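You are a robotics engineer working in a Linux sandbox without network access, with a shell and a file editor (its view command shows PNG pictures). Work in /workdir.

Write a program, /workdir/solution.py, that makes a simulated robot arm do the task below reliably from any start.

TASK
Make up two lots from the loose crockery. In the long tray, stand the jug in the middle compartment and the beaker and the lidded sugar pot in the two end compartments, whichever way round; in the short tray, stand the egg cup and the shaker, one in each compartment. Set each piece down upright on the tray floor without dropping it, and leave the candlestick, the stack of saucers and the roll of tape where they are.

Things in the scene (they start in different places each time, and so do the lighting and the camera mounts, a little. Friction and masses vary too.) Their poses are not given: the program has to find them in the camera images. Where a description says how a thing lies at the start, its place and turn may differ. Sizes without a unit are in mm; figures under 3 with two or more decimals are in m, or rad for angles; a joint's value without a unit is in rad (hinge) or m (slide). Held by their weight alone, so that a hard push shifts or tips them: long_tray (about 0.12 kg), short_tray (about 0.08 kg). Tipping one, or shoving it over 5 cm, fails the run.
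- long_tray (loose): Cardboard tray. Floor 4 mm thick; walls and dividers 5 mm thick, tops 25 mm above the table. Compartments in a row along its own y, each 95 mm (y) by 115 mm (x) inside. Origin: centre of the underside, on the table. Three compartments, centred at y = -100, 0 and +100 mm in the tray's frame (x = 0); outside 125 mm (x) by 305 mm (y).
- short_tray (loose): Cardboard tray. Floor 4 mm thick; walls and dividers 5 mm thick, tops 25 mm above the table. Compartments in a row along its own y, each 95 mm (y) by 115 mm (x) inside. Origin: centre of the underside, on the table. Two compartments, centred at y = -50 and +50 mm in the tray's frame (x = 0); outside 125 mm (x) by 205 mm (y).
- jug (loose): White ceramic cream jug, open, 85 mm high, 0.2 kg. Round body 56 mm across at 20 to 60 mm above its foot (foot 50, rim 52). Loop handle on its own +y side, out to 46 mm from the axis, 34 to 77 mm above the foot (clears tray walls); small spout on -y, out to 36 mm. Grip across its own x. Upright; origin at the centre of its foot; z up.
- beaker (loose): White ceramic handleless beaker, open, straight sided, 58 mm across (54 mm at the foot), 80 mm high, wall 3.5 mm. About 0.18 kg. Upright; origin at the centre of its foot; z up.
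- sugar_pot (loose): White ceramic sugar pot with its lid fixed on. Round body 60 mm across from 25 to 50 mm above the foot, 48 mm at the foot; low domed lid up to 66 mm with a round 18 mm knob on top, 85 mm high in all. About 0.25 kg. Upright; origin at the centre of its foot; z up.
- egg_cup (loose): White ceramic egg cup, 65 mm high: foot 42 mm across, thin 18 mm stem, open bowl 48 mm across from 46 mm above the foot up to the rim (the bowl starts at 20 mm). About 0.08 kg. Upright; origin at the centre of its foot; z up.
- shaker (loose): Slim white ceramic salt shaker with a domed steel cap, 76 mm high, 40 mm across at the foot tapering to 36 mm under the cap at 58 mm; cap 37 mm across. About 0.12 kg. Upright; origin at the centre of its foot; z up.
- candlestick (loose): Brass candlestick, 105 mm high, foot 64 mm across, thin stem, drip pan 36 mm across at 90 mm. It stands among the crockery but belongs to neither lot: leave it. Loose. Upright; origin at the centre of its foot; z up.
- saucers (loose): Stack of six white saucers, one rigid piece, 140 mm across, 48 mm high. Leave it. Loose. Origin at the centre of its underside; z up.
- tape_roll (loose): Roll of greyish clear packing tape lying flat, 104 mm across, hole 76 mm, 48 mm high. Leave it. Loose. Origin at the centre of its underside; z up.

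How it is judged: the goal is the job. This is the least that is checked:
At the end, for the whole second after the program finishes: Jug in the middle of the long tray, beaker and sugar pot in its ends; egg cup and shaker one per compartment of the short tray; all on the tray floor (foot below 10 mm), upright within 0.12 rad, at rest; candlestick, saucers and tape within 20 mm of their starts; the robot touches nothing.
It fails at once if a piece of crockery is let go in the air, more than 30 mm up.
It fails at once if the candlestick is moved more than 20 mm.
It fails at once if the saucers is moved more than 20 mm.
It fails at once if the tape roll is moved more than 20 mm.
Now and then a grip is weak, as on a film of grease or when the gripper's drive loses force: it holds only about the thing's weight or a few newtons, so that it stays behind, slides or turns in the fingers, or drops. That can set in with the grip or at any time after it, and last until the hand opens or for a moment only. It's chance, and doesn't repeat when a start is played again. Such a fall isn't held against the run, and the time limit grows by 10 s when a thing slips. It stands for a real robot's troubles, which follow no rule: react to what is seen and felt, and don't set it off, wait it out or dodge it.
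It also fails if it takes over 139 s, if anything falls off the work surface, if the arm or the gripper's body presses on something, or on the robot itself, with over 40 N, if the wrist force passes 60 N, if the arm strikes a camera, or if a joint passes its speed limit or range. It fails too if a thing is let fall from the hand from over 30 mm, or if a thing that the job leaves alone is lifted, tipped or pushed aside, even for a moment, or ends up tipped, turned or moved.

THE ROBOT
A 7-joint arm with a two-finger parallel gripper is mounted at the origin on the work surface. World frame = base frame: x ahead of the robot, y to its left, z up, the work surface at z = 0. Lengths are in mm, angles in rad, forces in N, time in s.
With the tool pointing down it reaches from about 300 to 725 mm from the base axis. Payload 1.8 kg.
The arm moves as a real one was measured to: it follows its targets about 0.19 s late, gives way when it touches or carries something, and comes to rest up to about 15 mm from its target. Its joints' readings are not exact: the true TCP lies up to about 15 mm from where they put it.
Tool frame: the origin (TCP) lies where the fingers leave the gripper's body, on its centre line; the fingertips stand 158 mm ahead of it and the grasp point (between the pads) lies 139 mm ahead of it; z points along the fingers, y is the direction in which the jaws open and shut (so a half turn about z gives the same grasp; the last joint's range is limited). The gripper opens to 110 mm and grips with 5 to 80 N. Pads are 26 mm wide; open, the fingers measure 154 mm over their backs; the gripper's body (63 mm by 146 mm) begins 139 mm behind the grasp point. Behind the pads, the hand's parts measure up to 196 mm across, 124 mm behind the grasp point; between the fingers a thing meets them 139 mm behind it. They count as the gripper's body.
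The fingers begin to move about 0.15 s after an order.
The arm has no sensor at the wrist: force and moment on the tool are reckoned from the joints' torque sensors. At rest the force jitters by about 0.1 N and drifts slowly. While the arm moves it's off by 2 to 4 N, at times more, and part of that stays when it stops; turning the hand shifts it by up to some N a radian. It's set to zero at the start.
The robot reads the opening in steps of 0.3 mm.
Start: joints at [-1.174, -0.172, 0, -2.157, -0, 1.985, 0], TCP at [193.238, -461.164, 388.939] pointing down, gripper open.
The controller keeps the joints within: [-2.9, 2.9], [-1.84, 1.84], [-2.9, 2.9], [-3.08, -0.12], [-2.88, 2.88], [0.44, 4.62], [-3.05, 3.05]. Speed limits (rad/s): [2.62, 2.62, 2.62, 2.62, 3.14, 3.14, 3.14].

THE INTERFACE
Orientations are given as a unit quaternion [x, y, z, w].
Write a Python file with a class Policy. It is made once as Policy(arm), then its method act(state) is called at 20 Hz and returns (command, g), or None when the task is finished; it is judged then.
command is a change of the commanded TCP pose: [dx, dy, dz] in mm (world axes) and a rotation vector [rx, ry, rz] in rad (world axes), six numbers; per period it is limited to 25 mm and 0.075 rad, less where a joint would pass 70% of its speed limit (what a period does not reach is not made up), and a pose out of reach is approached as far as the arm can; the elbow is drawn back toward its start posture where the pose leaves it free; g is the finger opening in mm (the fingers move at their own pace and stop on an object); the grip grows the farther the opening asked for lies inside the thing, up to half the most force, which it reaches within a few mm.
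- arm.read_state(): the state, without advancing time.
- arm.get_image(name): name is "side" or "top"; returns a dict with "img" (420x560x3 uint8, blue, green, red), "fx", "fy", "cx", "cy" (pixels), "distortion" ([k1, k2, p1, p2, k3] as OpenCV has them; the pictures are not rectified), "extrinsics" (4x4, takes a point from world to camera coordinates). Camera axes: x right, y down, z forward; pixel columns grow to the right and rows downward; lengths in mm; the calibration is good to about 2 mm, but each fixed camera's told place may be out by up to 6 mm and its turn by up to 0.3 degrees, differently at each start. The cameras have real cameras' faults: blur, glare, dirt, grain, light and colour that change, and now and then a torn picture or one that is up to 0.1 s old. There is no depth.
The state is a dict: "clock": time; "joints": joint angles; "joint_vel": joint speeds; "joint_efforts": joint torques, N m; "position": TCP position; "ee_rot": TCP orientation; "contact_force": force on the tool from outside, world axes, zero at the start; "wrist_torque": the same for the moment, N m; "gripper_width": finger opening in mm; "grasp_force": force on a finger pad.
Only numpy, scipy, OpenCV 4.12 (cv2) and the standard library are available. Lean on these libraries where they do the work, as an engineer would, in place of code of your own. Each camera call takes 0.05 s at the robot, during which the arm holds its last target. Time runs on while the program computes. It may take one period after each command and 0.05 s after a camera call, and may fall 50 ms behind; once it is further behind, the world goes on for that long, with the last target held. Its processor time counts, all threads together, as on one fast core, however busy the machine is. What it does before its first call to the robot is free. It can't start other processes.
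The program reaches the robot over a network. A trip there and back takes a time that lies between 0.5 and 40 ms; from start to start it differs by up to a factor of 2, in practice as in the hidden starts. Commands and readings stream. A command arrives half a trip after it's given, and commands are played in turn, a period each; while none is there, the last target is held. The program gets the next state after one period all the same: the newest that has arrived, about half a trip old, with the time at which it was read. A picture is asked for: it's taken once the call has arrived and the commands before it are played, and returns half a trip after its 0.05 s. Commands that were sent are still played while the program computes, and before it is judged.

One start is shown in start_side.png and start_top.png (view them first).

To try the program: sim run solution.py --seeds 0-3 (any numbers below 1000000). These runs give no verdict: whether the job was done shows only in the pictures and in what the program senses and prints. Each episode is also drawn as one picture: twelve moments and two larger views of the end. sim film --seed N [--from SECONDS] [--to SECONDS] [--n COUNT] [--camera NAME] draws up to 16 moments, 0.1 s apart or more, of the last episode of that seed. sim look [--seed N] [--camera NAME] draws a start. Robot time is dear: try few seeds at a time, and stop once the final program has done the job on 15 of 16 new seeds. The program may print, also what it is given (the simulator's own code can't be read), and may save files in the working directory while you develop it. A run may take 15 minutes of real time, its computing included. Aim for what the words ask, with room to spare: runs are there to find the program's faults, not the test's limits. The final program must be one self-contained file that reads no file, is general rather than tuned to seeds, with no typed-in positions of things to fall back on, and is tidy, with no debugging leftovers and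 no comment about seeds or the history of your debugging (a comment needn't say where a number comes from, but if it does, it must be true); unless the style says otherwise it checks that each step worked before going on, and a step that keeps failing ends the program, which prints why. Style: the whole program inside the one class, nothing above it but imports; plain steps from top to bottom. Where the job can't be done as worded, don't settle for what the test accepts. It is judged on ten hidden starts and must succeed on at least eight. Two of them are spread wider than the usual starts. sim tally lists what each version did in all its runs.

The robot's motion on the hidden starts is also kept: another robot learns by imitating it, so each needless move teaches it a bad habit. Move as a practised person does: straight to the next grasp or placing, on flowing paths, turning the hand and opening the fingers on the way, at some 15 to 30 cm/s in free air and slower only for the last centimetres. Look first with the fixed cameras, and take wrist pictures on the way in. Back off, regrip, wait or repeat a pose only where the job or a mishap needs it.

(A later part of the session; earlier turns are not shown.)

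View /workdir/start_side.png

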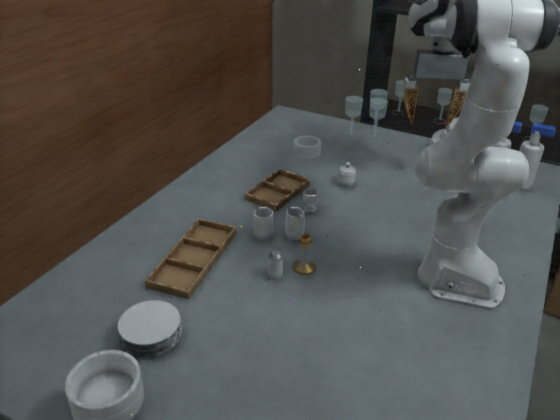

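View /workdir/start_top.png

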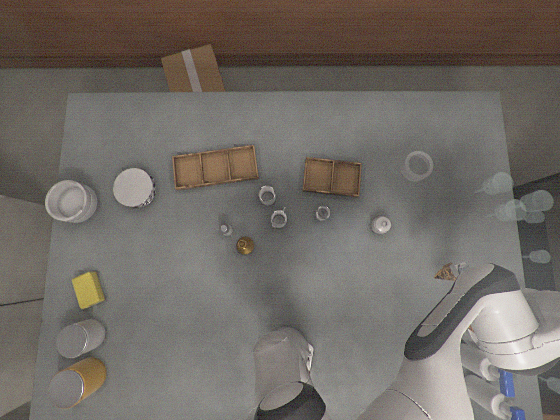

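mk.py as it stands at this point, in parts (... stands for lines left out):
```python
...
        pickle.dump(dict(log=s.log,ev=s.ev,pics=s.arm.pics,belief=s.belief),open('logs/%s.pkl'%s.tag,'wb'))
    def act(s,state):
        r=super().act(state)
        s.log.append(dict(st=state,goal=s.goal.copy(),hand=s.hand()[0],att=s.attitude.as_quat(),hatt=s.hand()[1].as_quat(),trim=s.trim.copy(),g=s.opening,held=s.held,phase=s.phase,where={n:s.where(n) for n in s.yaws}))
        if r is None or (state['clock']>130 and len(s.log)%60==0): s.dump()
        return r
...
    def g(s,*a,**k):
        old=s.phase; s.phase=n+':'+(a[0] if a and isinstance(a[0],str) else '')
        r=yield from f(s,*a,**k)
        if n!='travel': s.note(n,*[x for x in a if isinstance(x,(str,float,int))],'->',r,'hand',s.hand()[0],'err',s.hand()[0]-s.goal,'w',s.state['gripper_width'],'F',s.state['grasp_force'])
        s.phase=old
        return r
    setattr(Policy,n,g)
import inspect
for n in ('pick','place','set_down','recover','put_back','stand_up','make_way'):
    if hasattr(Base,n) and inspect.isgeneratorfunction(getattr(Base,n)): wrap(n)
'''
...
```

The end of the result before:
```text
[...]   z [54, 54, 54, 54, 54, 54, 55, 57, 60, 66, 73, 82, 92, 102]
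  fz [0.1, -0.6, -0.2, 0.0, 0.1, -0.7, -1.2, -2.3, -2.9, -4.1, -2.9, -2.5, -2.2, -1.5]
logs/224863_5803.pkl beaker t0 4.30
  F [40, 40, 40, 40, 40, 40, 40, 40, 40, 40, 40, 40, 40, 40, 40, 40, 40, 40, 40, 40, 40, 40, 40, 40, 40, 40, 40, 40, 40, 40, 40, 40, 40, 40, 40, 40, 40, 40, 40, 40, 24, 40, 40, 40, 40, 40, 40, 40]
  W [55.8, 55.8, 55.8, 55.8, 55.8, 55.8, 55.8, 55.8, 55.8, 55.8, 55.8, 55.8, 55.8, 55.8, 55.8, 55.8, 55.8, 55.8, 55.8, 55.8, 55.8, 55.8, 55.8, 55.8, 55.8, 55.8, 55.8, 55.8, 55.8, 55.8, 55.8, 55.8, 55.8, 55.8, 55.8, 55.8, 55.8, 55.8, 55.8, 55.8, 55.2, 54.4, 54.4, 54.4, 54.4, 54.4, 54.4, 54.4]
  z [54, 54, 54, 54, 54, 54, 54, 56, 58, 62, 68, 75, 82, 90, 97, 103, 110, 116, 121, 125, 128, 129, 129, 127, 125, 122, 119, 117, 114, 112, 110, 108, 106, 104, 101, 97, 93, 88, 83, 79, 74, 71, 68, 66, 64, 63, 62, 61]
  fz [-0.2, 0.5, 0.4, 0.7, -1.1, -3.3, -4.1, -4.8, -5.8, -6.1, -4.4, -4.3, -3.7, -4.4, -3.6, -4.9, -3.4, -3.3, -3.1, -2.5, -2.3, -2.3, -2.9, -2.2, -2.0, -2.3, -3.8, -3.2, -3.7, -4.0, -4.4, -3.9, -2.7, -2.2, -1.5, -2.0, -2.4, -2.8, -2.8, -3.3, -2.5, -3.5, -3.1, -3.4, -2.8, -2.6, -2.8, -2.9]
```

```bash
cd /workdir; cat > off.py <<'E'
from lib import *
import importlib, solution
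class Fake:
    def __init__(s,pics,st): s.pics=list(pics); s.st=st
    def read_state(s): return s.st
    def get_image(s,n):
        i=[p[0] for p in s.pics].index(n); _,s.st,f=s.pics.pop(i); return f
def boot(d):
    P=solution.Policy(Fake(d['pics'],d['log'][0]['st'])); P.survey(); return P
E
cat > t5.py <<'E'
from off import *
for f in sorted(glob.glob('logs/*.pkl'))[2:]:
    d=pickle.load(open(f,'rb')); P=boot(d); b0=P.belief.copy()
    print(f,'dq',(d['belief'][:7]-P.JOINT_OFFSETS)*1000)
    P.belief=d['belief']; 
    pics=d['pics'][6:]
    for n,st,fr in pics:
        l=[l for l in d['log'] if l['st']['clock']<=st['clock']][-1]
        P.arm=Fake([(n,st,fr)],st); P.readings=[st]; v=P.corrected(P.view(n),P.belief); out=[]
        for name in P.GRIPS:
            placed=np.linalg.norm(l['where'][name]-P.where(name))<8
            p,s=P.refine(v,name,np.r_[P.where(name),0],6,base=4)
            out.append(('%s%.2f(%2.0f,%2.0f)'%('+',s,*(p[:2]-P.where(name)))) if placed else ' %.2f       '%s)
        if st['clock']>12: print('   %5.1f %-4s'%(st['clock'],n),*out)
E
python3 t5.py
```

```text
logs/224691_0043.pkl dq [-1.21  1.98 -0.48 -4.63 -0.09  0.01 -0.  ]
    15.7 top   0.21         0.19        +0.69( 1, 2) +0.62( 2,-0)  0.09       
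    15.8 side  0.15         0.07        +-0.00(-8, 8) +0.60( 4,-2)  0.08       
    22.3 top   0.20         0.24        +0.67( 1, 2) +0.53( 3,-0) +0.50( 3, 0)
    22.3 side  0.05         0.21        +0.22( 4,-8) +0.49( 5,-4) +0.44( 2,-1)
    29.9 top  +0.52( 3, 0)  0.24        +0.68( 1, 2) +0.61( 2,-0) +0.51( 2, 0)
    30.0 side +0.05( 7,-6)  0.10        +0.33( 1,-2) +0.05( 8, 2) +0.37( 2,-2)
logs/224691_2398.pkl dq [-1.32  1.08 -1.67 -2.77 -1.83 -4.46  0.02]
    17.4 top   0.07         0.30         0.30        +0.58( 0, 2) +0.58( 1,-2)
    17.5 side  0.06         0.09         0.06        +0.12( 2,-4) +0.09(-8,-8)
    23.4 top  +0.62( 0, 0)  0.38         0.29        +0.63( 0, 1) +0.44( 1, 0)
    23.4 side +0.51( 1,-2)  0.31         0.05        +0.06( 8, 8) +0.14(-8, 4)
    31.3 top  +0.59( 2, 1) +0.65( 2, 1)  0.29        +0.62( 1, 1) +0.42( 1, 0)
    31.3 side +0.54( 2,-2) +0.29( 0,-2)  0.05        +0.20(-4,-5) +0.14(-2,-8)
logs/224764_5115.pkl dq [-1.02  3.73 -1.22 -3.03  1.84 -3.23 -0.03]
    16.9 top  +0.62( 2, 0) +0.70( 1, 2)  0.48         0.20         0.11       
    17.0 side +0.02(-8,-8) +0.09(-8, 4)  0.08         0.02         0.07       
    23.0 top  +0.65( 2, 0) +0.69( 1, 2)  0.44        +0.59( 4, 1)  0.11       
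    23.0 side +0.12(-8,-8) +-0.01(-8,-8)  0.05        +0.62( 4,-2)  0.06       
    29.4 top  +0.62( 2, 0) +0.69( 1, 2)  0.41        +0.59( 4, 1) +0.46( 4, 0)
    29.4 side +0.00(-8,-8) +0.02( 8, 8)  0.13        +0.62( 5,-2) +0.58( 4,-0)
logs/224778_9158.pkl dq [-0.76  1.79 -0.46  2.13  0.59 -1.28  0.  ]
    17.0 top   0.26        +0.64(-0, 3)  0.30        +0.58( 1, 4)  0.09       
    17.0 side  0.04        +0.16(-1, 1)  -0.00        +0.37( 3, 1)  0.05       
    23.1 top   0.26        +0.64(-2, 4) +0.60( 1,-6) +0.58( 1, 4)  0.08       
    23.2 side  0.18        +0.03(-1, 4) +0.06(-4, 8) +0.38( 3, 2)  0.04       
    29.7 top   0.25        +0.64(-0, 3) +0.60( 0,-6) +0.59( 0, 4) +0.48( 0, 0)
    29.8 side  -0.01        +0.13(-8,-8) +0.09( 6,-2) +0.37( 3, 1) +0.34( 2,-2)
logs/224787_3941.pkl dq [-1.54 -0.17 -1.58 -4.2  -1.97 -0.24  0.02]
    13.4 side  0.06        +0.24( 0, 4)  0.14         0.07         0.05       
    13.4 side  0.05        +0.27( 0, 4)  0.16         0.07         0.11       
    13.5 side  0.07        +0.27( 0, 6)  0.08         0.07         0.02       
    15.7 top   0.13        +0.62( 1, 2)  0.24         0.19         0.12       
    15.7 side  0.04        +0.29( 1, 0)  0.13         0.13         0.02       
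    22.0 top   0.23        +0.63( 0, 2) +0.72(-4, 6)  0.18         0.10       
    22.1 side  0.06        +0.41(-2, 4) +0.61(-4, 5)  0.06         0.03       
    29.0 top  +0.60( 0, 4) +0.65( 0, 2) +0.71(-4, 6)  0.21         0.11       
    29.0 side +0.51(-1, 4) +0.43( 0, 0) +0.64(-3, 4)  0.10         0.04       
    35.0 top  +0.58( 0, 4) +0.63( 0, 2) +0.72(-2, 8) +0.61( 0, 2)  0.05       
    35.1 side +0.52( 0, 2) +0.50( 1, 0) +0.61(-2, 4) +0.49( 0, 0)  0.03       
logs/224794_1979.pkl dq [-0.7   6.36 -0.48  1.16  2.91 -1.38 -0.06]
    17.9 top   0.25        +0.42( 4, 4)  0.23        +0.56( 3, 0)  0.13       
    18.0 side  0.21        +0.61( 4, 1)  0.04        +0.57( 5,-2)  0.04       
    20.0 side  0.20        +0.63( 4, 1)  0.05        +0.57( 5,-2)  0.03       
    20.0 side  0.20        +0.63( 4, 1)  0.05        +0.57( 4,-2)  0.03       
    20.1 side  0.20        +0.63( 4, 1)  0.05        +0.57( 5,-2)  0.03       
    22.0 top   0.25        +0.40( 4, 4)  0.25        +0.55( 4, 0)  0.15       
    22.0 side  0.21        +0.61( 4, 1)  0.05        +0.57( 5,-2)  0.04       
    28.4 top  +0.52( 4, 2) +0.62( 4, 4)  0.22        +0.60( 3, 0)  0.16       
    28.5 side +0.47( 3, 2) +0.16( 4, 2)  0.04        +0.59( 5,-2)  0.03       
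    35.7 top  +0.53( 4, 3) +0.63( 4, 4) +0.55( 2, 3) +0.59( 2, 0)  0.15       
    35.8 side +0.60( 3, 2) +0.55( 4, 1) +0.61( 5,-2) +0.59( 5,-2)  0.03       
logs/224830_9149.pkl dq [ 0.74  0.15  0.87 -1.42  0.27  2.48 -0.  ]
    17.3 top  +0.50( 0, 2) +0.57(-0, 1)  0.25         0.14         0.10       
    17.4 side +0.12( 8,-8) +0.08(-4, 8)  0.07         0.05         0.09       
    23.0 top  +0.51( 0, 2) +0.58(-0, 1)  0.26        +0.56( 2, 2)  0.11       
    23.0 side +0.27(-3, 6) +0.20( 3,-3)  0.08        +0.34( 2,-1)  0.06       
    30.4 top  +0.50( 0, 2) +0.58(-0, 1) +0.58( 0, 3) +0.56( 1, 2)  0.10       
    30.4 side +0.23( 1, 0) +0.11( 6,-4) +0.46( 4,-3) +0.34( 2,-1)  0.07       
logs/224837_4035.pkl dq [-0.9   0.32 -0.79  0.24 -1.62 -3.07  0.01]
    14.8 top   0.22         0.21         0.29        +0.46( 2, 6)  0.16       
    14.9 side  0.04         0.04         0.11        +0.28(-2, 8)  0.10       
    20.9 top   0.15         0.21        +0.72( 0, 3) +0.61( 2, 4)  0.11       
    20.9 side  0.11         0.05        +0.16( 6,-3) +0.11( 6,-8)  0.08       
    27.5 top   0.22         0.19        +0.74( 0, 2) +0.62( 2, 4) +0.52( 1, 2)
    27.6 side  0.09         0.02        +0.60( 2, 0) +0.34( 2, 6) +0.34( 6,-7)
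    34.7 top  +0.48( 1, 2)  0.21        +0.77(-0, 2) +0.59( 2, 4) +0.49( 1, 2)
    34.7 side +0.46( 2, 0)  0.01        +0.50( 3, 1) +0.16( 4, 2) +0.33( 2, 2)
logs/224841_4776.pkl dq [-1.15 -2.51 -1.35 -1.66  1.05 -2.38 -0.01]
    17.5 top  +0.60(-1, 4)  0.23        +0.80( 0, 5)  0.20         0.08       
    17.5 side +0.44(-4, 8)  0.07        +0.32( 3,-3)  0.09         0.06       
    24.7 top  +0.67(-0, 4)  0.27        +0.73(-2, 4)  0.21        +0.44( 1, 0)
    24.7 side +0.42(-0, 3)  0.14        +0.38(-0, 4)  -0.02        +0.13( 8,-8)
    32.7 top  +0.67(-0, 4)  0.26        +0.74(-2, 4) +0.60(-0, 2) +0.46( 1, 0)
    32.8 side +0.42(-0, 3)  0.13        +0.39(-0, 4) +0.05( 4,-8) +0.16( 1, 2)
logs/224863_5803.pkl dq [-0.14  4.62 -0.57  0.3   1.41 -1.07 -0.03]
    16.8 top   0.27        +0.68( 0, 0)  0.35        +0.56( 4, 2)  0.09       
    16.9 side  0.26        +-0.02( 6, 8)  0.02        +0.66( 4,-2)  0.06       
    23.4 top   0.22        +0.61( 0, 0) +0.65( 0,-1) +0.56( 4, 1)  0.12       
    23.5 side  0.10        +-0.00( 8,-6) +0.36(-2, 5) +0.65( 4,-2)  0.08       
    31.3 top  +0.54( 1, 0) +0.69( 1, 0) +0.70( 0,-0) +0.54( 2, 0)  0.13       
    31.3 side +0.06( 0, 6) +0.16( 8, 2) +0.09(-8,-8) +0.08(-8,-8)  0.14
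```

```bash
cd /workdir; cp solution.py v1.py; python3 - <<'E'
s=open('solution.py').read()
def rep(a,b,new):
    global s
    i=s.index(a); j=s.index(b,i) if b else len(s); s=s[:i]+new+s[j:]

rep("    SPEED, CREEP","    # ------------------------------------------------------------------ the filter",'''    SPEED, CREEP, ACCELERATION, TURN_RATE = 280, 25, 650, 1.2
    SQUEEZE = 18

    def __init__(self, arm):
        self.arm = arm
        self.models = {name: self.model(name) for name in (*self.PROFILES, *self.TRAYS, "handle")}
        self.heights = {name: max(v[:, 2].max() for v, _, _ in parts) for name, parts in self.models.items()}

        # Filter state: 7 joint offsets, a shift and a turn of each camera, x and y of each thing.
        self.slots = {c: slice(7 + 6 * i, 13 + 6 * i) for i, c in enumerate(self.CAMERAS)}
        self.slots.update({n: slice(19 + 2 * i, 21 + 2 * i) for i, n in enumerate((*self.PROFILES, *self.TRAYS))})
        self.belief = np.r_[self.JOINT_OFFSETS, np.zeros(32)]
        self.covariance = np.diag(np.r_[[0.005] * 7, ([3] * 3 + [0.0025] * 3) * 2, [100] * 20] ** 2)
        self.yaws = {}
        self.fallen = {}
        self.places = {}
        self.confirmed = set()
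        self.backdrop = {}
        self.hand_seen = False

        # The goal is the wanted grasp point; the pose is the hand's yaw and its lean about the jaws' axis.
        self.state = arm.read_state()
        self.readings = [self.state]
        self.sent = self.state["position"].copy(), Rotation.from_quat(self.state["ee_rot"])
        self.goal, attitude = self.hand()
        self.pose = attitude.as_euler("xyz")[[2, 1]] * [1, 0]
        self.home = self.goal, self.pose
        self.opening = 110.0
        self.trail = []
        self.drift, self.trim = np.zeros((2, 6))
        self.held, self.load = None, np.zeros((0, 3))
        self.steps = self.job()

    def act(self, state):
        self.state = state
        self.readings = self.readings[-11:] + [state]
        try:
            return next(self.steps, None)
        except RuntimeError as error:
            print("Stopped:", error)
            return None

    # ------------------------------------------------------------------ the job

    def job(self):
        self.survey()
        self.share_out_compartments()
        tries = dict.fromkeys(self.GRIPS, 0)
        while True:
            waiting = [name for name in self.GRIPS if not self.in_place(name)]
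            if not waiting:
                yield from self.rise(110)
                self.confirm([self.view(c, 2) for c in self.CAMERAS])
                if len(self.confirmed) == len(self.GRIPS):
                    return
                yield from self.take_stock()
                if all(self.in_place(name) for name in self.GRIPS):
                    return
                continue
            name = self.choose_next(waiting)
            tries[name] += 1
            if tries[name] > 6:
                raise RuntimeError(f"the {name} is still not in its compartment after six tries")
            if name in self.fallen:
                yield from self.stand_up(name)
                yield from self.take_stock(name)
            elif not ((yield from self.pick(name)) and (yield from self.place(name))):
                yield from self.recover(name)

    def survey(self):
        """Find the trays, the loose things and the hand before the arm moves."""
        views = {c: self.view(c, 3) for c in self.CAMERAS}
        trays = self.find_trays(views)
        skew = np.mean([fit["side"][:2] - fit["top"][:2] for fit in trays.values()], 0)
        for name, fit in {**trays, **self.find_things(views, skew)}.items():
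            self.belief[self.slots[name]] = fit["top"][:2]
            self.yaws[name] = fit["top"][2]
            for c in self.CAMERAS:
                self.observe_thing(views[c], name, fit[c], 0.3 if name in self.TRAYS else 0.6)
        self.observe_hand(views["side"])
        self.backdrop = {c: self.blank(self.corrected(views[c]), self.GRIPS)["grey_edges"] for c in self.CAMERAS}

    def share_out_compartments(self):
        """Give each piece a (tray, compartment), the pairs the way round that is shorter to carry."""
        self.places = {"jug": ("long_tray", 0)}
        for tray, pair in (("long_tray", ("beaker", "sugar_pot")), ("short_tray", ("egg_cup", "shaker"))):
            end = self.TRAYS[tray][-1]
            options = [dict(zip(pair, ((tray, y), (tray, -y)))) for y in (end, -end)]
            self.places.update(min(options, key=lambda option: sum(
                np.linalg.norm(self.compartment(*place) - self.where(name)) for name, place in option.items())))

    def choose_next(self, waiting):
        """A piece that has gone astray, or else the nearest one with room for the fingers."""
        astray = [name for name in waiting if name in self.fallen or self.ground(self.where(name))]
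        return astray[0] if astray else min(waiting, key=lambda name: (
            self.choose_yaw(name, self.grasp_point(name))[0] + np.linalg.norm(self.grasp_point(name) - self.goal)))

    def pick(self, name):
        """Reach for an upright piece and take hold of it. True if that worked."""
        _, yaw, room = self.choose_yaw(name, self.grasp_point(name))
        width = self.GRIPS[name][1]
        if not (yield from self.travel(lambda: self.grasp_point(name), (yaw, 0), width + 2 * room, until=self.bumped)):
            return False
        return (yield from self.grip(name))

    def place(self, name):
        """Carry the held piece to its compartment and set it down. True if that worked."""
        spot = self.compartment(*self.places[name])
        _, yaw, room = self.choose_yaw(name, np.r_[spot, self.FLOOR + self.GRIPS[name][0]])
        return (yield from self.set_down(spot, (yaw, 0), room))

    def grip(self, name):
        """Close the fingers on a piece, and once more if the grip feels weak. True if it is held."""
        width, apart = self.GRIPS[name][1], self.opening
        yield from self.settle()
        for _ in range(3):
            for _ in range(25):
                self.opening = max(self.opening - 6, width - self.SQUEEZE)
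                yield self.command(steer=False)
                if self.state["grasp_force"] > 15 and self.opening == width - self.SQUEEZE:
                    break
            self.look()
            yield self.command(steer=False)
            if not width - 12 < self.state["gripper_width"] < width + 6:
                break
            if self.state["grasp_force"] > 32:
                point, attitude = self.hand()
                self.held, self.load = name, attitude.inv().apply(self.surface(name) - point)
                return True
            yield from self.release(apart)
        yield from self.release(apart)
        return False

    def set_down(self, spot, pose, room):
        """Carry the load to a spot, creep down until it rests and let go. False if it is lost on the way."""
        name, turned = self.held, pose[0] - self.pose[0]
        height = self.ground(spot) - self.attitude(pose).apply(self.load)[:, 2].min()
        if not (yield from self.travel(np.r_[spot, height + 11], pose, end_speed=self.CREEP, until=self.emptied)):
            return False
        while not self.resting() and self.hand()[0][2] > height - 5 and self.goal[2] > height - 20:
            self.goal = self.goal - [0, 0, self.CREEP * self.PERIOD]
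            yield self.command(steer=False)
        self.goal = self.goal + [0, 0, 2]
        if self.emptied():
            return False
        yield from self.release(self.GRIPS[name][1] + 2 * room)
        self.belief[self.slots[name]] = self.hand()[0][:2]
        self.yaws[name] += turned
        return True

    def release(self, opening):
        self.opening = opening
        self.held, self.load = None, np.zeros((0, 3))
        for _ in range(30):
            yield self.command(steer=False)
            if self.state["gripper_width"] > opening - 4:
                return
        raise RuntimeError("the fingers do not open")

    def look(self):
        """Measure the hand in both pictures, and check the pieces placed so far."""
        views = [self.view(c) for c in self.CAMERAS]
        for view in views:
            self.observe_hand(view)
        self.hand_seen = True
        self.confirm(views)

    def confirm(self, views):
        """Note which placed pieces are seen standing in their compartments."""
        unsure = [name for name in self.GRIPS if self.in_place(name) and name not in self.confirmed]
        for view in views if unsure else ():
            view = self.changes(self.corrected(view))
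            for name in unsure:
                if self.recheck([view], name, 8)[1] > (0.38 if view["name"] == "top" else 0.25):
                    self.confirmed.add(name)

    # ------------------------------------------------------------------ mishaps

    def recover(self, name):
        """After a failed grip or a slip: see if the piece stayed behind, or else search for it."""
        nearby = np.linalg.norm(self.hand()[0][:2] - self.where(name)) < 60
        self.held, self.load = None, np.zeros((0, 3))
        yield from self.rise(max(self.heights[name] + 55 - self.goal[2], 5))
        if nearby:
            spot, score = self.recheck([self.corrected(self.view("side", 3))], name, 24)
            if score > 0.35:
                self.belief[self.slots[name]] = spot
                return
        yield from self.take_stock(name)

    def take_stock(self, lost=None):
        """Draw the arm out of the cameras' way and find the trays and every piece again."""
        yield from self.travel(*self.home)
        yield from self.settle()
        views = [self.corrected(self.view(c, 3)) for c in self.CAMERAS]
        for name in self.TRAYS:
            pose, _ = self.refine(views, name, np.r_[self.where(name), self.yaws[name]], 16, 0.06)
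            self.belief[self.slots[name]], self.yaws[name] = pose[:2], pose[2]
        views = [self.changes(view) for view in views]
        missing = [name for name in self.GRIPS if name == lost or name in self.fallen]
        for name in self.GRIPS:
            if name not in missing:
                self.belief[self.slots[name]], score = self.recheck(views, name, 20)
                if score < 0.28:
                    missing.append(name)
        self.fallen = {}
        while missing:
            name = missing.pop(0)
            known = [other for other in self.PROFILES if other != name and other not in missing]
            score, centre, axis = self.search([self.blank(view, known) for view in views], name)
            if score < 0.2:
                raise RuntimeError(f"cannot find the {name}")
            self.belief[self.slots[name]] = centre[:2]
            if axis[2] < 0.985:
                self.fallen[name] = centre[2], axis
        if "jug" not in self.fallen:
            self.yaws["jug"], _ = self.find_handle(views, [self.where("jug")] * 2)
        self.confirmed = {name for name in self.GRIPS if self.in_place(name)}

    def stand_up(self, name):
        """Grip a fallen piece with the hand leaning toward its top, and tip it upright on a clear spot.

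        If the hand has no room to lean that far, lay the piece on a clear spot for the next try.
        """
        (z, axis), (height, width) = self.fallen[name], self.GRIPS[name]
        middle = np.r_[self.where(name), z] + axis * (height - 6 - self.heights[name] / 2)
        heading, tilt = np.arctan2(axis[1], axis[0]), np.arccos(axis[2])
        options = []
        for half_turns, lean, lift, room in itertools.product(range(-2, 3), np.arange(-3, 4) * 0.26, (0, 4, 8, 12), (12, 7)):
            sign = -1 if half_turns % 2 else 1
            pose = np.array([heading + half_turns * np.pi, sign * lean])
            tipping = tilt if tilt - lean < 1.06 else tilt - np.pi / 2
            if abs(tipping - lean) < 1.06 and abs(pose[0]) < 3.2:
                cost = self.cost(middle + [0, 0, lift], pose, width + 2 * room, name) + 60 * abs(tipping - lean)
                cost += 300 * (tipping != tilt) + 40 * abs(lean) + 5 * (12 - room)
                cost += 2 * lift ** 2 if name != "jug" else 4 * (lift - 8) ** 2
                options.append((cost, lift, room, sign, tipping, tuple(pose)))
        cost, lift, room, sign, tipping, pose = min(options)
        if cost > 5000:
            raise RuntimeError(f"the {name} has fallen where the hand cannot get at it")
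        if not (yield from self.travel(middle + [0, 0, lift], pose, width + 2 * room, until=self.bumped)):
            return
        if not (yield from self.grip(name)):
            return

        lean = pose[1] - sign * tipping
        height = -self.attitude((0, lean)).apply(self.load)[:, 2].min()
        spots = np.mgrid[350:601:50, -400:401:50, height:height + 0.5].reshape(3, -1).T
        options = []
        for yaw in pose[0] + np.arange(-5, 6) * 0.4:
            costs = self.cost(spots, (yaw, lean), width + 26, name, 50) + np.linalg.norm(spots - self.goal, axis=1)
            if tipping != tilt:
                costs += self.cost(spots, (yaw, sign * 0.8), width + 26, name, 50)
            options.append((costs.min(), yaw, costs.argmin()))
        _, yaw, best = min(options)
        yield from self.set_down(spots[best, :2], (yaw, lean), 13)
        self.held, self.load = None, np.zeros((0, 3))
        self.fallen.pop(name)

    # ------------------------------------------------------------------ touch

    def push(self):
        """How much the upward force on the hand has just risen."""
        forces = [s["contact_force"][2] for s in self.readings]
        return forces[-1] - np.median(forces[:-1])

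    def bumped(self):
        return self.push() > 12

    def resting(self):
        before, now = self.readings[-2:]
        sinking = (before["position"][2] - now["position"][2]) / self.PERIOD
        return self.push() > 7 or (self.push() > 2.5 and sinking < 0.4 * self.CREEP)

    def emptied(self):
        return self.state["gripper_width"] < self.opening + 2

    # ------------------------------------------------------------------ room and paths

    def where(self, name):
        return self.belief[self.slots[name]].copy()

    def turn(self, yaw):
        c, s = np.cos(yaw), np.sin(yaw)
        return np.array([[c, -s, 0], [s, c, 0], [0, 0, 1]])

    def attitude(self, pose):
        yaw, lean = np.transpose(pose)
        return Rotation.from_euler("xyz", np.transpose([np.pi + 0 * yaw, lean, yaw]))

    def local(self, name, points):
        """The x and y of points in a thing's own frame."""
        return np.moveaxis((points[..., :2] - self.where(name)) @ self.turn(self.yaws[name])[:2, :2], -1, 0)

    def compartment(self, tray, cell):
        return self.where(tray) + self.turn(self.yaws[tray])[:2, 1] * cell

    def outside(self, tray, x, y):
        return np.maximum(abs(x) - 62.5, abs(y) - self.TRAYS[tray][-1] - 52.5)

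    def ground(self, spot):
        """The height of the table or the tray floor at a spot."""
        return self.FLOOR * any(self.outside(tray, *self.local(tray, spot)) < 0 for tray in self.TRAYS if tray in self.yaws)

    def in_place(self, name):
        tray, cell = self.places[name]
        x, y = self.local(tray, self.where(name))
        return name not in self.fallen and abs(x) < 45 and abs(y - cell) < 35

    def grasp_point(self, name):
        return np.r_[self.where(name), self.ground(self.where(name)) + self.GRIPS[name][0]]

    def tipped(self, name, centre, axis):
        """The rotation and origin of a round thing with the given centre and axis."""
        rotation = Rotation.from_euler("yz", [np.arccos(axis[2]), np.arctan2(axis[1], axis[0])]).as_matrix()
        return rotation, centre - axis * self.heights[name] / 2

    def surface(self, name):
        """Points on a round thing where it is now."""
        parts, spot = self.models[name], self.where(name)
        if name in self.fallen:
            z, axis = self.fallen[name]
            rotation, origin = self.tipped(name, np.r_[spot, z], axis)
        else:
            rotation, origin = self.turn(self.yaws[name]), np.r_[spot, self.ground(spot)]
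            parts = parts + (self.models["handle"] if name == "jug" else [])
        return np.vstack([v if len(v) < 24 else v[::2] for v, _, _ in parts]) @ rotation.T + origin

    def bulk(self, opening):
        """Points on the fingers, the gripper's body and the wrist, in tool axes from the grasp point."""
        fingers = [(x, side * (opening / 2 + y), self.GRASP_TO_TIP - up)
                   for up in range(0, 130, 10) for y in (0, min(6 + 0.42 * up, 43))
                   for x in (-13, 0, 13) for side in (-1, 1)]
        body = self.box((-32, 32), np.linspace(-98, 98, 7), (-124, -165, -210))
        wrist = self.box((-60, 60), (-60, 0, 60), (-240, -290, -340))
        return np.vstack([fingers, body, wrist])

    def distances(self, points, skip):
        """Level distances from points to every obstacle (last axis), and the obstacles' heights."""
        gaps, tops = [], []
        for name in self.yaws:
            x, y = self.local(name, points)
            if name in self.TRAYS:
                inside = np.minimum(57.5 - abs(x), 47.5 - abs(y[..., None] - self.TRAYS[name]).min(-1))
                gaps += [self.outside(name, x, y), np.maximum(self.outside(name, x, y), inside)]
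                tops += [self.FLOOR, self.WALL]
            elif name in self.fallen and name != skip:
                gaps.append(np.hypot(x, y) - 50)
                tops.append(self.surface(name)[:, 2].max() + 10)
            elif name != skip:
                for radius, top in (np.max(section, 0) for section in self.PROFILES[name]):
                    gaps.append(np.hypot(x, y) - radius)
                    tops.append(top + self.FLOOR)
                if name == "jug":
                    gaps.append(np.hypot(x, np.maximum(abs(y) - 40, 0)) - 6)
                    tops.append(tops[-1])
        return np.stack(gaps, -1), np.array(tops)

    def cost(self, spots, pose, opening, name, margin=20):
        """How awkward a pose of the hand is at each spot: the turn, the lack of room, the arm's limits."""
        attitude = self.attitude(pose)
        bulk = self.bulk(opening)
        if margin > 20 or self.held == "jug":
            bulk = np.vstack([bulk, self.load[attitude.apply(self.load)[:, 2] + spots[..., 2].min() > self.WALL + 5]])
        points = spots[..., None, :] + attitude.apply(bulk)
        gaps, tops = self.distances(points, name)
        gap = np.maximum(gaps, margin * (points[..., 2:] - tops) / 3).min((-1, -2))
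        wrist = spots - attitude.apply([0, 0, self.WRIST_TO_TCP + self.TCP_TO_GRASP])
        reach = np.hypot(wrist[..., 0], wrist[..., 1])
        twist = abs(pose[0] - np.arctan2(wrist[..., 1], wrist[..., 0]))
        barred = (twist > 2.4 - 0.5 * abs(pose[1])) | (points[..., 2].min(-1) < 2.5)
        if pose[1]:
            barred |= (reach < 330) | (reach > 700)
        return 60 * abs(pose[0] - self.pose[0]) + 2 * np.clip(margin - gap, 0, margin + 15) ** 2 + 1e4 * barred

    def choose_yaw(self, name, point):
        """The least turn that leaves room to go down at a point: (cost, yaw, room at each pad)."""
        yaws = self.pose[0] + np.arange(-15, 16) * np.pi / 18
        if name == "jug" and not self.held:
            yaws = self.yaws[name] % np.pi + np.add.outer(np.arange(-1.5, 1) * np.pi, [-0.1, 0, 0.1]).ravel()
        options = []
        for yaw in sorted(yaws, key=lambda yaw: abs(yaw - self.pose[0])):
            for room, penalty in ((13, 0), (10, 45), (7, 130)):
                if not options or 60 * abs(yaw - self.pose[0]) + penalty < min(options)[0]:
                    options.append((self.cost(point, (yaw, 0), self.GRIPS[name][1] + 2 * room, name) + penalty, yaw, room))
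        return min(options)

    def cruising_height(self, end, pose, opening):
        """The lowest height of the grasp point at which hand and load pass over everything on the way."""
        share = np.linspace(0, 1, int(np.linalg.norm(end - self.goal) / 25) + 8)
        frames = self.attitude(self.pose + np.outer(self.ease(share), pose - self.pose)).as_matrix()
        points = np.vstack([self.bulk(opening), self.load]) @ frames.transpose(0, 2, 1)
        points[..., :2] += (self.goal + np.outer(share, end - self.goal))[:, None, :2]
        gaps, tops = self.distances(points, self.held)
        needed = np.where(gaps < 22, tops, 0) - points[..., 2:]
        return max(needed.max() + 28, self.goal[2] + 65 if self.held else 0, end[2])

    def ease(self, share):
        return share * share * (3 - 2 * share)

    def route(self, end, pose, opening, end_speed):
        """Up, over and down with rounded corners: a point and the share of the turn for each period."""
        start, angle = self.goal, np.linalg.norm(pose - self.pose)
        corners, height = [start, end], 0
        if angle > 0.01 or np.any(start[:2] != end[:2]):
            height = self.cruising_height(end, pose, opening)
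            corners = [start, np.r_[start[:2], max(height, start[2])], np.r_[end[:2], height], end]
            corners = [start] + [b for a, b in zip(corners, corners[1:]) if np.linalg.norm(b - a) > 0.01]
        line = [start]
        t = np.linspace(0, 1, 20)[:, None]
        for before, corner, after in zip(corners, corners[1:], corners[2:]):
            ends = []
            for leg in (before - corner, after - corner):
                length = np.linalg.norm(leg)
                ends.append(corner + leg / length * (min(70, length / 2) if leg[:2].any() else min(35, length)))
            line.extend((1 - t) ** 2 * ends[0] + 2 * t * (1 - t) * corner + t ** 2 * ends[1])
        line = np.array(line + [end])
        run = np.r_[0, np.cumsum(np.linalg.norm(np.diff(line, axis=0), axis=1))]
        s, ds = np.linspace(0, max(run[-1], 1), int(run[-1] / 2) + 5, retstep=True)
        path = np.column_stack([np.interp(s, run, column) for column in line.T])

        # The hand turns while it is above everything.
        first, last = s[path[:, 2] >= min(height - 18, path[:, 2].max() - 5)][[0, -1]]
        span = max(last - first, ds)
        share = self.ease(np.clip((s - first) / span, 0, 1))

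        bend = np.linalg.norm(np.gradient(np.gradient(path, ds, axis=0), ds, axis=0), axis=1)
        speed = np.minimum(self.SPEED, np.sqrt(self.ACCELERATION / (ndimage.uniform_filter1d(bend, 5) + 1e-6)))
        turning = (s >= first) & (s <= last)
        speed[turning] = np.minimum(speed[turning], self.TURN_RATE * span / (1.35 * angle + 1e-6))
        left = s[-1] - s
        speed = np.minimum(speed, np.sqrt(end_speed ** 2 + 320 * left * (1 + left / 80)))
        speed[0] = 0
        gain = 2 * self.ACCELERATION * s
        square = np.minimum.accumulate(speed ** 2 - gain) + gain
        speed = np.sqrt(np.maximum(np.minimum.accumulate((square + gain)[::-1])[::-1] - gain, 0))
        times = np.r_[0, np.cumsum(2 * ds / (speed[1:] + speed[:-1]))]
        ticks = np.linspace(0, times[-1], int(times[-1] / self.PERIOD) + 2)[1:]
        return np.column_stack([np.interp(ticks, times, column) for column in (*path.T, share)])

    # ------------------------------------------------------------------ motion

    def travel(self, target, pose, opening=None, end_speed=0, until=None):
        """Move the grasp point to a target, turning and setting the fingers on the way. False if cut short."""
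        aim = target if callable(target) else lambda: target
        end, first, pose = aim(), self.pose, np.array(pose)
        opening = opening or self.opening
        for *point, share in self.route(end, pose, max(opening, self.state["gripper_width"]), end_speed):
            if until and until():
                self.goal = np.r_[self.goal[:2], max(self.goal[2], self.hand()[0][2])]
                return False
            if share > 0.9 and not self.hand_seen:
                self.look()
            self.goal = point + (aim() - end) * share
            self.pose = first + (pose - first) * share
            if share > 0.1:
                self.opening = opening
            yield self.command()
        return True

    def rise(self, distance):
        yield from self.travel(self.goal + [0, 0, distance], self.pose)
        yield from self.settle()

    def settle(self):
        """Let the arm catch up with its goal."""
        for _ in range(10):
            if np.linalg.norm(self.hand()[0] - self.goal) < 3.5:
                return
            yield self.command()

    def command(self, steer=True):
        """One period's command toward the goal, trimmed by how far the arm has strayed from its path."""
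        point, attitude = self.hand()
        wanted = self.attitude(self.pose)
        self.trail = self.trail[-10:] + [(self.state["clock"], *self.goal, *self.pose)]
        if steer:
            clocks, *columns = np.transpose(self.trail)
            moments = self.state["clock"] - self.LAG + np.array([-0.08, 0, 0.08])
            due = np.transpose([np.interp(moments, clocks, column) for column in columns])
            velocity = (due[2, :3] - due[0, :3]) / 0.16
            stray = due[:, :3].mean(0) - point
            stray = np.clip(stray - velocity * (velocity @ stray) / (velocity @ velocity + 30 ** 2), -10, 10)
            tilt = (self.attitude(due[1, 3:]) * attitude.inv()).as_rotvec() * [1, 1, 0]
            self.drift *= np.exp(-np.linalg.norm(velocity[:2]) * self.PERIOD / 25)
            limit = np.repeat([12, 0.03], 3)
            self.drift = np.clip(self.drift + np.r_[0.1 * stray, 0.04 * tilt], -limit, limit)
            self.trim += 0.5 * (self.drift + np.r_[0.5 * stray, 0.3 * tilt] - self.trim)
        told = Rotation.from_quat(self.state["ee_rot"])
        rotation = told * attitude.inv() * wanted
        reach = [0, 0, self.TCP_TO_GRASP]
        tcp = self.state["position"] + self.goal + self.trim[:3] - point + told.apply(reach) - rotation.apply(reach)
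        move = tcp - self.sent[0]
        spin = (Rotation.from_rotvec(self.trim[3:]) * rotation * self.sent[1].inv()).as_rotvec()
        move *= min(1, 22 / (np.linalg.norm(move) + 1e-9))
        spin *= min(1, 0.072 / (np.linalg.norm(spin) + 1e-9))
        self.sent = self.sent[0] + move, Rotation.from_rotvec(spin) * self.sent[1]
        return np.r_[move, spin], float(self.opening)

    def wrist(self, joints):
        """The frame of the last joint."""
        frame = np.eye(4)
        for (a, d, quarter), q in zip(self.LINKS, joints):
            ca, sa, c, s = 1 - abs(quarter), quarter, np.cos(q), np.sin(q)
            frame = frame @ [[c, -s, 0, a], [s * ca, c * ca, -sa, -sa * d], [s * sa, c * sa, ca, ca * d], [0, 0, 0, 1]]
        return frame

    def hand(self):
        """Where the grasp point really is, and the hand's attitude."""
        frame = self.wrist(self.state["joints"] + self.belief[:7])
        return frame[:3, 3] + frame[:3, 2] * (self.WRIST_TO_TCP + self.TCP_TO_GRASP), Rotation.from_matrix(frame[:3, :3])

''')
s=s.replace('''    def corrected(self, view, belief):
        """A view with its camera's mounting error taken out."""
        error = belief[''','''    def corrected(self, view, belief=None):
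        """A view with its camera's mounting error taken out."""
        error = (self.belief if belief is None else belief)[''')
s=s.replace("self.corrected(view, self.belief)","self.corrected(view)")
s=s.replace('''        if surprise @ np.linalg.solve(spread, surprise) > 20:
            return False
        gain = self.covariance @ slope.T @ np.linalg.inv(spread)
        self.belief = self.belief + gain @ surprise
        self.covariance = self.covariance - gain @ spread @ gain.T
        return True
''','''        if surprise @ np.linalg.solve(spread, surprise) < 20:
            gain = self.covariance @ slope.T @ np.linalg.inv(spread)
            self.belief = self.belief + gain @ surprise
            self.covariance = self.covariance - gain @ spread @ gain.T
''')
rep("    def look_at_hand","    def observe_hand","")
s=s.replace("np.zeros(2)\n        for shifts","np.zeros(2)\n        for shifts")
rep("    def score(self",None,'''    def score(self, view, name, rotation, origin, offsets, step=1.5):
        """How well a thing matches a view at each offset (x, y and perhaps z) from a pose."""
        parts = self.models[name]
        eye = -view["extrinsics"][:3, :3].T @ view["extrinsics"][:3, 3]
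        if rotation[:, 2] @ (eye - origin) < 0:
            parts = [part for part in parts if part[2]]
            parts.append((self.lathe(self.PROFILES[name][0][:1]), 1, False))
        outline = self.outline(view, parts, rotation, origin, step)
        middle = origin + rotation[:, 2] * 0.6 * self.heights[name]
        shifts = self.project(view, middle + offsets @ np.eye(3)[:offsets.shape[1]]) - self.project(view, middle)
        if name in self.TRAYS or name == "candlestick":
            return self.match(view["orange_edges"], *outline, shifts, 0)
        return self.match(view["grey_edges"], *outline, shifts, 0.5)

    def refine(self, views, name, pose, radius, swing=0.0):
        """The best (x, y, yaw) of an upright thing near a given one, and its mean score in the views."""
        base = self.ground(pose) if name in self.GRIPS else 0
        for offsets, span in ((self.grid(radius, 2), swing), (self.grid(2, 0.5), swing / 4)):
            yaws = pose[2] + np.linspace(-span, span, 7 if span else 1)
            scores = np.mean([[self.score(view, name, self.turn(yaw), np.r_[pose[:2], base], offsets) for yaw in yaws]
                              for view in views], 0)
            i, j = np.unravel_index(scores.argmax(), scores.shape)
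            pose = np.r_[pose[:2] + offsets[j], yaws[i]]
        return pose, scores.max()

    def recheck(self, views, name, radius):
        """Where a piece stands near its believed place, and the score."""
        pose, score = self.refine(views, name, np.r_[self.where(name), 0], radius)
        return pose[:2], score

    def blank(self, view, names):
        """A view without the edges of some round things."""
        mask = np.zeros(view["img"].shape[:2], np.uint8)
        for name in names:
            cv2.fillConvexPoly(mask, cv2.convexHull(self.project(view, self.surface(name)).round().astype(np.int32)), 1)
        return {**view, "grey_edges": view["grey_edges"] * (1 - cv2.dilate(mask, None, iterations=2))[..., None]}

    def changes(self, view):
        """A view in which the edges of the scene as it was without the crockery have faded."""
        now, before = view["grey_edges"], self.backdrop[view["name"]]
        shared = (now[..., 0] * before[..., 0] + now[..., 1] * before[..., 1]) / (now[..., 0] ** 2 + now[..., 1] ** 2 + 0.05)
        return {**view, "grey_edges": now * (1 - 0.8 * np.clip(shared, 0, 1))[..., None]}

    # ------------------------------------------------------------------ finding things

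    def table(self, view, image, z):
        """An image resampled on a level 5 mm grid over the work area, and the grid's points."""
        points = np.moveaxis(np.mgrid[200:850:5, -600:600:5, z:z + 1][..., 0], 0, -1).astype(float)
        return cv2.remap(image, self.project(view, points).astype(np.float32), None, cv2.INTER_LINEAR), points

    def find_trays(self, views):
        """Brown rectangles of the trays' sizes, the long one first: their poses as each camera sees them."""
        brown, points = self.table(views["top"], views["top"]["orange"], 15)
        brown -= np.median(brown)
        brown = np.clip(brown / (0.6 * np.percentile(brown, 96)), 0, 1).astype(np.float32)
        fits = {}
        for name in self.TRAYS:
            peaks = []
            for yaw in np.arange(-np.pi / 2, np.pi / 2, 0.07):
                d = self.outside(name, *(self.grid(190, 5) @ self.turn(yaw)[:2, :2]).T).reshape(77, 77)
                inner, ring = d < 0, (d > 3) & (d < 18)
                kernel = inner / inner.sum() - 0.5 * ring / ring.sum()
                _, best, _, (j, i) = cv2.minMaxLoc(cv2.filter2D(brown, -1, kernel, borderType=cv2.BORDER_CONSTANT))
                peaks.append((best, *points[i, j, :2], yaw))
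            top, quality = self.refine([views["top"]], name, np.array(max(peaks)[1:]), 8, 0.06)
            if quality < 0.4:
                raise RuntimeError(f"cannot see the {name}")
            fits[name] = {"top": top, "side": self.refine([views["side"]], name, top, 40, 0.03)[0]}
            local = (points[..., :2] - top[:2]) @ self.turn(top[2])[:2, :2]
            brown[self.outside(name, local[..., 0], local[..., 1]) < 5] = 0
        return fits

    def find_things(self, views, skew):
        """The round things' poses as each camera sees them; skew is how far the cameras disagree."""
        options = {name: self.sightings(views, name, skew) for name in (*self.GRIPS, "candlestick")}
        best, chosen = -np.inf, None
        for fits in itertools.product(*options.values()):
            total = sum(fit["score"] for fit in fits)
            if total > best and all(np.hypot(*(a["top"] - b["top"])[:2]) > 42 for a, b in itertools.combinations(fits, 2)):
                best, chosen = total, dict(zip(options, fits))
        if chosen is None or min(fit["score"] for fit in chosen.values()) < 0.4:
            raise RuntimeError("cannot make out all the crockery and the candlestick")
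        return {**chosen, **{name: self.sightings(views, name, skew)[0] for name in ("saucers", "tape_roll")}}

    def sightings(self, views, name, skew):
        """The likeliest few places of an upright thing anywhere in reach, best first."""
        large = name in ("saucers", "tape_roll")
        offsets = self.grid(48, 4)
        maps = {}
        for c, (dx, dy) in (("top", (0, 0)), ("side", skew)):
            tiles = [self.score(views[c], name, np.eye(3), np.array([x + dx, y + dy, 0]), offsets, 5 if large else 3)
                     if 260 < np.hypot(x, y) < (900 if large else 740) else np.zeros(len(offsets))
                     for x in range(270, 671, 100) for y in range(-600, 601, 100)]
            maps[c] = np.reshape(tiles, (5, 13, 25, 25)).transpose(0, 2, 1, 3).reshape(125, 325)
        total = maps["top"] + ndimage.maximum_filter(maps["side"], 5)
        rows, columns = np.nonzero(total == ndimage.maximum_filter(total, 15))
        fits = []
        for k in np.argsort(-total[rows, columns])[:5 if name in self.GRIPS else 2]:
            top, top_score = self.refine([views["top"]], name, np.array([222 + 4 * rows[k], -648 + 4 * columns[k], 0]), 2)
            side, side_score = self.refine([views["side"]], name, top + np.r_[skew, 0], 8)
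            fit = {"top": top, "side": side, "score": top_score + side_score}
            if name == "jug":
                top[2], handle_score = self.find_handle([views["top"], views["side"]], [top, side])
                fit["score"] += 0.5 * handle_score
            fits.append(fit)
        return sorted(fits, key=lambda fit: -fit["score"])

    def find_handle(self, views, spots):
        """The upright jug's yaw, from its handle and spout, and the score."""
        yaws = np.arange(36) * np.pi / 18
        scores = np.sum([[self.score(view, "handle", self.turn(yaw), np.r_[spot[:2], self.ground(spot)],
                                     self.grid(1.5, 1.5), 0.7).max() for yaw in yaws] for view, spot in zip(views, spots)], 0)
        return yaws[scores.argmax()], scores.max()

    def search(self, views, name):
        """A piece that may stand, lean or lie anywhere: (score, centre, axis)."""
        def axis(heading, tilt):
            return np.array([np.sin(tilt) * np.cos(heading), np.sin(tilt) * np.sin(heading), np.cos(tilt)])

        def best(centre, direction, offsets, step):
            scores = np.mean([self.score(view, name, *self.tipped(name, centre, direction), offsets, step)
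                              for view in views], 0)
            return scores.max(), centre + offsets[scores.argmax()], direction

        # Places with fresh edges in both views.
        activity = 1
        for view in views:
            strength, points = self.table(view, np.linalg.norm(view["grey_edges"], axis=2) ** 2, 35)
            activity = activity * cv2.GaussianBlur(strength, (0, 0), 4)
        activity[np.hypot(points[..., 0], points[..., 1]) > 800] = 0
        peaks = activity == ndimage.maximum_filter(activity, 13)
        sites = points[peaks][np.argsort(-activity[peaks])[:5]]

        # Every way of lying at each, then a closer fit of the best.
        vertices = np.vstack([v for v, _, _ in self.models[name]]) - [0, 0, self.heights[name] / 2]
        directions = [axis(heading, tilt) for tilt, count in ((0, 1), (0.4, 8), (0.8, 12), (1.2, 18), (1.57, 24), (1.95, 18), (np.pi, 1))
                      for heading in np.arange(count) * 2 * np.pi / count]
        guesses = []
        for site in sites:
            steps = np.arange(-35, 36, 3.5)
            offsets = self.box(steps, steps, (0, self.WALL - self.FLOOR) if self.ground(site) else (0,))
            for direction in directions:
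                z = self.ground(site) - (vertices @ self.tipped(name, site, direction)[0][2]).min()
                guesses.append(best(np.r_[site[:2], z], direction, offsets, 3))
        fits = []
        for fit in sorted(guesses, key=lambda guess: -guess[0])[:8]:
            for swing, shift in ((0.16, 2), (0.08, 1.5), (0.04, 1)):
                _, centre, direction = fit
                across = self.tipped(name, centre, direction)[0][:, :2]
                nearby = direction + self.grid(swing, swing) @ across.T
                offsets = self.box(*[np.arange(-2, 3) * shift] * 3)
                fit = max((best(centre, d / np.linalg.norm(d), offsets, 1.5) for d in nearby), key=lambda f: f[0])
            fits.append(fit)
        return max(fits, key=lambda fit: fit[0])
''')
open('solution.py','w').write(s)
m=open('mk.py').read()
m=m.replace("att=s.attitude.as_quat()","att=s.attitude(s.pose).as_quat(),pose=s.pose.copy(),yaws=dict(s.yaws),fallen=dict(s.fallen),load=s.load").replace("'put_back','stand_up','make_way'","'stand_up','take_stock'")
m=m.replace("s.state['grasp_force'])","s.state['grasp_force'],len(s.confirmed))")
m=m.replace("import inspect","""_search=Base.search
def search(s,v,n):
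    r=_search(s,v,n); s.note('search',n,*r); return r
Policy.search=search
_re=Base.recheck
def recheck(s,v,n,rad):
    r=_re(s,v,n,rad)
    if rad>8 or all(s.in_place(k) for k in s.GRIPS): s.note('  recheck',[x['name'] for x in v],n,r[0]-s.where(n),r[1])
    return r
Policy.recheck=recheck
import inspect""")
open('mk.py','w').write(m)
E
python3 mk.py; cat > t6.py <<'E'
from off import *
import time
for f in sorted(glob.glob('logs/*.pkl'))[2:5]:
    d=pickle.load(open(f,'rb')); t=time.process_time(); P=boot(d); P.share_out_compartments(); t1=time.process_time()
    n=P.choose_next(list(P.GRIPS)); t2=time.process_time(); g=P.pick(n); next(g); t3=time.process_time()
    print(n,t1-t,t2-t1,t3-t2,[ (k,np.round(P.choose_yaw(k,P.grasp_point(k)),2)) for k in P.GRIPS])
E
python3 t6.py && sim run dev.py --seeds 18-19 | cut -c1-150
```

```text
sugar_pot 1.360122097 0.007279561999999906 0.0037904119999998542 [('jug', array([95.75,  0.42, 13.  ])), ('beaker', array([ 0.  , -1.17, 13.  ])), ('sugar_pot', array([ 0.  , -1.17, 13.  ])), ('egg_cup', array([ 0.  , -1.17, 13.  ])), ('shaker', array([ 0.  , -1.17, 13.  ]))]
egg_cup 1.363359017 0.003637311999999948 0.0044299219999999195 [('jug', array([75.14, -0.1 , 13.  ])), ('beaker', array([ 0.  , -1.17, 13.  ])), ('sugar_pot', array([ 0.  , -1.17, 13.  ])), ('egg_cup', array([ 2.17, -1.17, 13.  ])), ('shaker', array([ 4.85, -1.17, 13.  ]))]
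beaker 1.3894368209999999 0.0035185709999998593 0.004191442000000656 [('jug', array([32.92, -0.62, 13.  ])), ('beaker', array([ 0.  , -1.17, 13.  ])), ('sugar_pot', array([ 0.  , -1.17, 13.  ])), ('egg_cup', array([ 0.  , -1.17, 13.  ])), ('shaker', array([ 0.  , -1.17, 13.  ]))]
seed 18: ran (37.83 s, 1.54 s of it while the program computed)
  peaks (forces smoothed over 0.04 s; joint_speed as a share of its limit): {'wrist_N': 4.48, 'joint_speed': 0.42}
  printed:
    5.11 pick jug -> True hand [ 472.8 -200.    51.1] err [ 2.22  0.08 -0.9 ] w 51.14 F 40.03 0
    7.96 set_down 13 -> True hand [ 675.78 -131.25   55.04] err [-3.42 -3.78  2.96] w 78.61 F 0.0 0
    7.96 place jug -> True hand [ 675.78 -131.25   55.04] err [-3.42 -3.78  2.96] w 78.61 F 0.0 0
    11.73 pick shaker -> True hand [552.73 -33.4   46.47] err [-1.41 -1.33 -1.53] w 33.18 F 39.98 0
    14.73 set_down 13 -> True hand [633.38 177.13  48.52] err [ 0.43 -3.33  3.66] w 60.66 F 0.0 0
    14.73 place shaker -> True hand [633.38 177.13  48.52] err [ 0.43 -3.33  3.66] w 60.66 F 0.0 0
    17.60 pick egg_cup -> True hand [469.84  96.6   53.3 ] err [-1.97  0.19 -0.7 ] w 39.71 F 39.89 2
    20.80 set_down 13 -> True hand [627.82 276.8   53.33] err [-1.06 -3.34  4.13] w 72.62 F 0.0 2
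    20.80 place egg_cup -> True hand [627.82 276.8   53.33] err [-1.06 -3.34  4.13] w 72.62 F 0.0 2
    23.92 pick sugar_pot -> True hand [402.84 221.45  46.85] err [-1.09 -1.56 -0.15] w 55.22 F 39.92 3
    27.32 set_down 13 -> True hand [697.75 -27.88  49.57] err [-1.16  3.98  0.56] w 82.69 F 0.0 3
    27.32 place sugar_pot -> True hand [697.75 -27.88  49.57] err [-1.16  3.98  0.56] w 82.69 F 0.0 3
    31.60 pick beaker -> True hand [ 405.33 -128.5    53.65] err [-0.99 -1.14 -0.35] w 54.4 F 40.0 4
    34.75 set_down 13 -> True hand [ 655.38 -226.19   55.41] err [-1.91  1.13  3.24] w 80.78 F 0.0 4
    34.75 place beaker -> True hand [ 655.38 -226.19   55.41] err [-1.91  1.13  3.24] w 80.78 F 0.0 4
    36.42   recheck ['top'] beaker [-2.5  3.5] 0.35
    36.42   recheck ['side'] beaker [-1.  1.] 0.38
    LOG 225247_6045
seed 19: ran (37.03 s, 1.44 s of it while the program computed)
  peaks (forces smoothed over 0.04 s; joint_speed as a share of its limit): {'wrist_N': 5.68, 'joint_speed': 0.33}
  printed:
    5.25 pick sugar_pot -> True hand [ 372.86 -397.51   46.92] err [ 0.18 -2.05 -0.08] w 55.49 F 40.01 0
    7.80 set_down 13 -> True hand [ 525.34 -304.95   51.49] err [-0.45 -2.11 -0.12] w 83.23 F 0.0 0
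    7.80 place sugar_pot -> True hand [ 525.34 -304.95   51.49] err [-0.45 -2.11 -0.12] w 83.23 F 0.0 0
    10.66 pick beaker -> True hand [ 345.2  -265.76   53.92] err [-0.51 -0.18 -0.08] w 54.4 F 40.0 1
    13.66 set_down 13 -> True hand [ 567.75 -110.74   57.76] err [-0.07 -2.42  1.67] w 81.33 F 0.0 1
    13.66 place beaker -> True hand [ 567.75 -110.74   57.76] err [-0.07 -2.42  1.67] w 81.33 F 0.0 1
    16.32 pick shaker -> True hand [489.7   13.21  46.48] err [-0.01  0.81 -1.52] w 33.18 F 39.99 2
    19.02 set_down 13 -> True hand [634.08  50.18  48.95] err [-0.    0.04  4.03] w 61.2 F 0.0 2
    19.02 place shaker -> True hand [634.08  50.18  48.95] err [-0.    0.04  4.03] w 61.2 F 0.0 2
    22.07 pick jug -> True hand [430.85 126.53  52.22] err [-0.39 -1.08  0.22] w 50.32 F 39.97 3
    25.93 set_down 13 -> True hand [ 548.66 -207.6    55.32] err [ 3.27 -0.32  2.23] w 78.88 F 0.0 3
    25.93 place jug -> True hand [ 548.66 -207.6    55.32] err [ 3.27 -0.32  2.23] w 78.88 F 0.0 3
    30.43 pick egg_cup -> True hand [356.01 421.57  53.37] err [ 2.67 -1.46 -0.63] w 39.44 F 39.97 4
    33.88 set_down 13 -> True hand [629.97 150.35  56.38] err [-0.45  1.12  2.02] w 70.45 F 0.0 4
    33.88 place egg_cup -> True hand [629.97 150.35  56.38] err [-0.45  1.12  2.02] w 70.45 F 0.0 4
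    35.65   recheck ['top'] egg_cup [ 9. -9.] 0.12
    35.65   recheck ['side'] egg_cup [1.5 0. ] 0.36
    LOG 225240_5204
seed 18 drawn, picture: /workdir/pics/film_34_18.png
seed 19 drawn, picture: /workdir/pics/film_34_19.png
2 run
```

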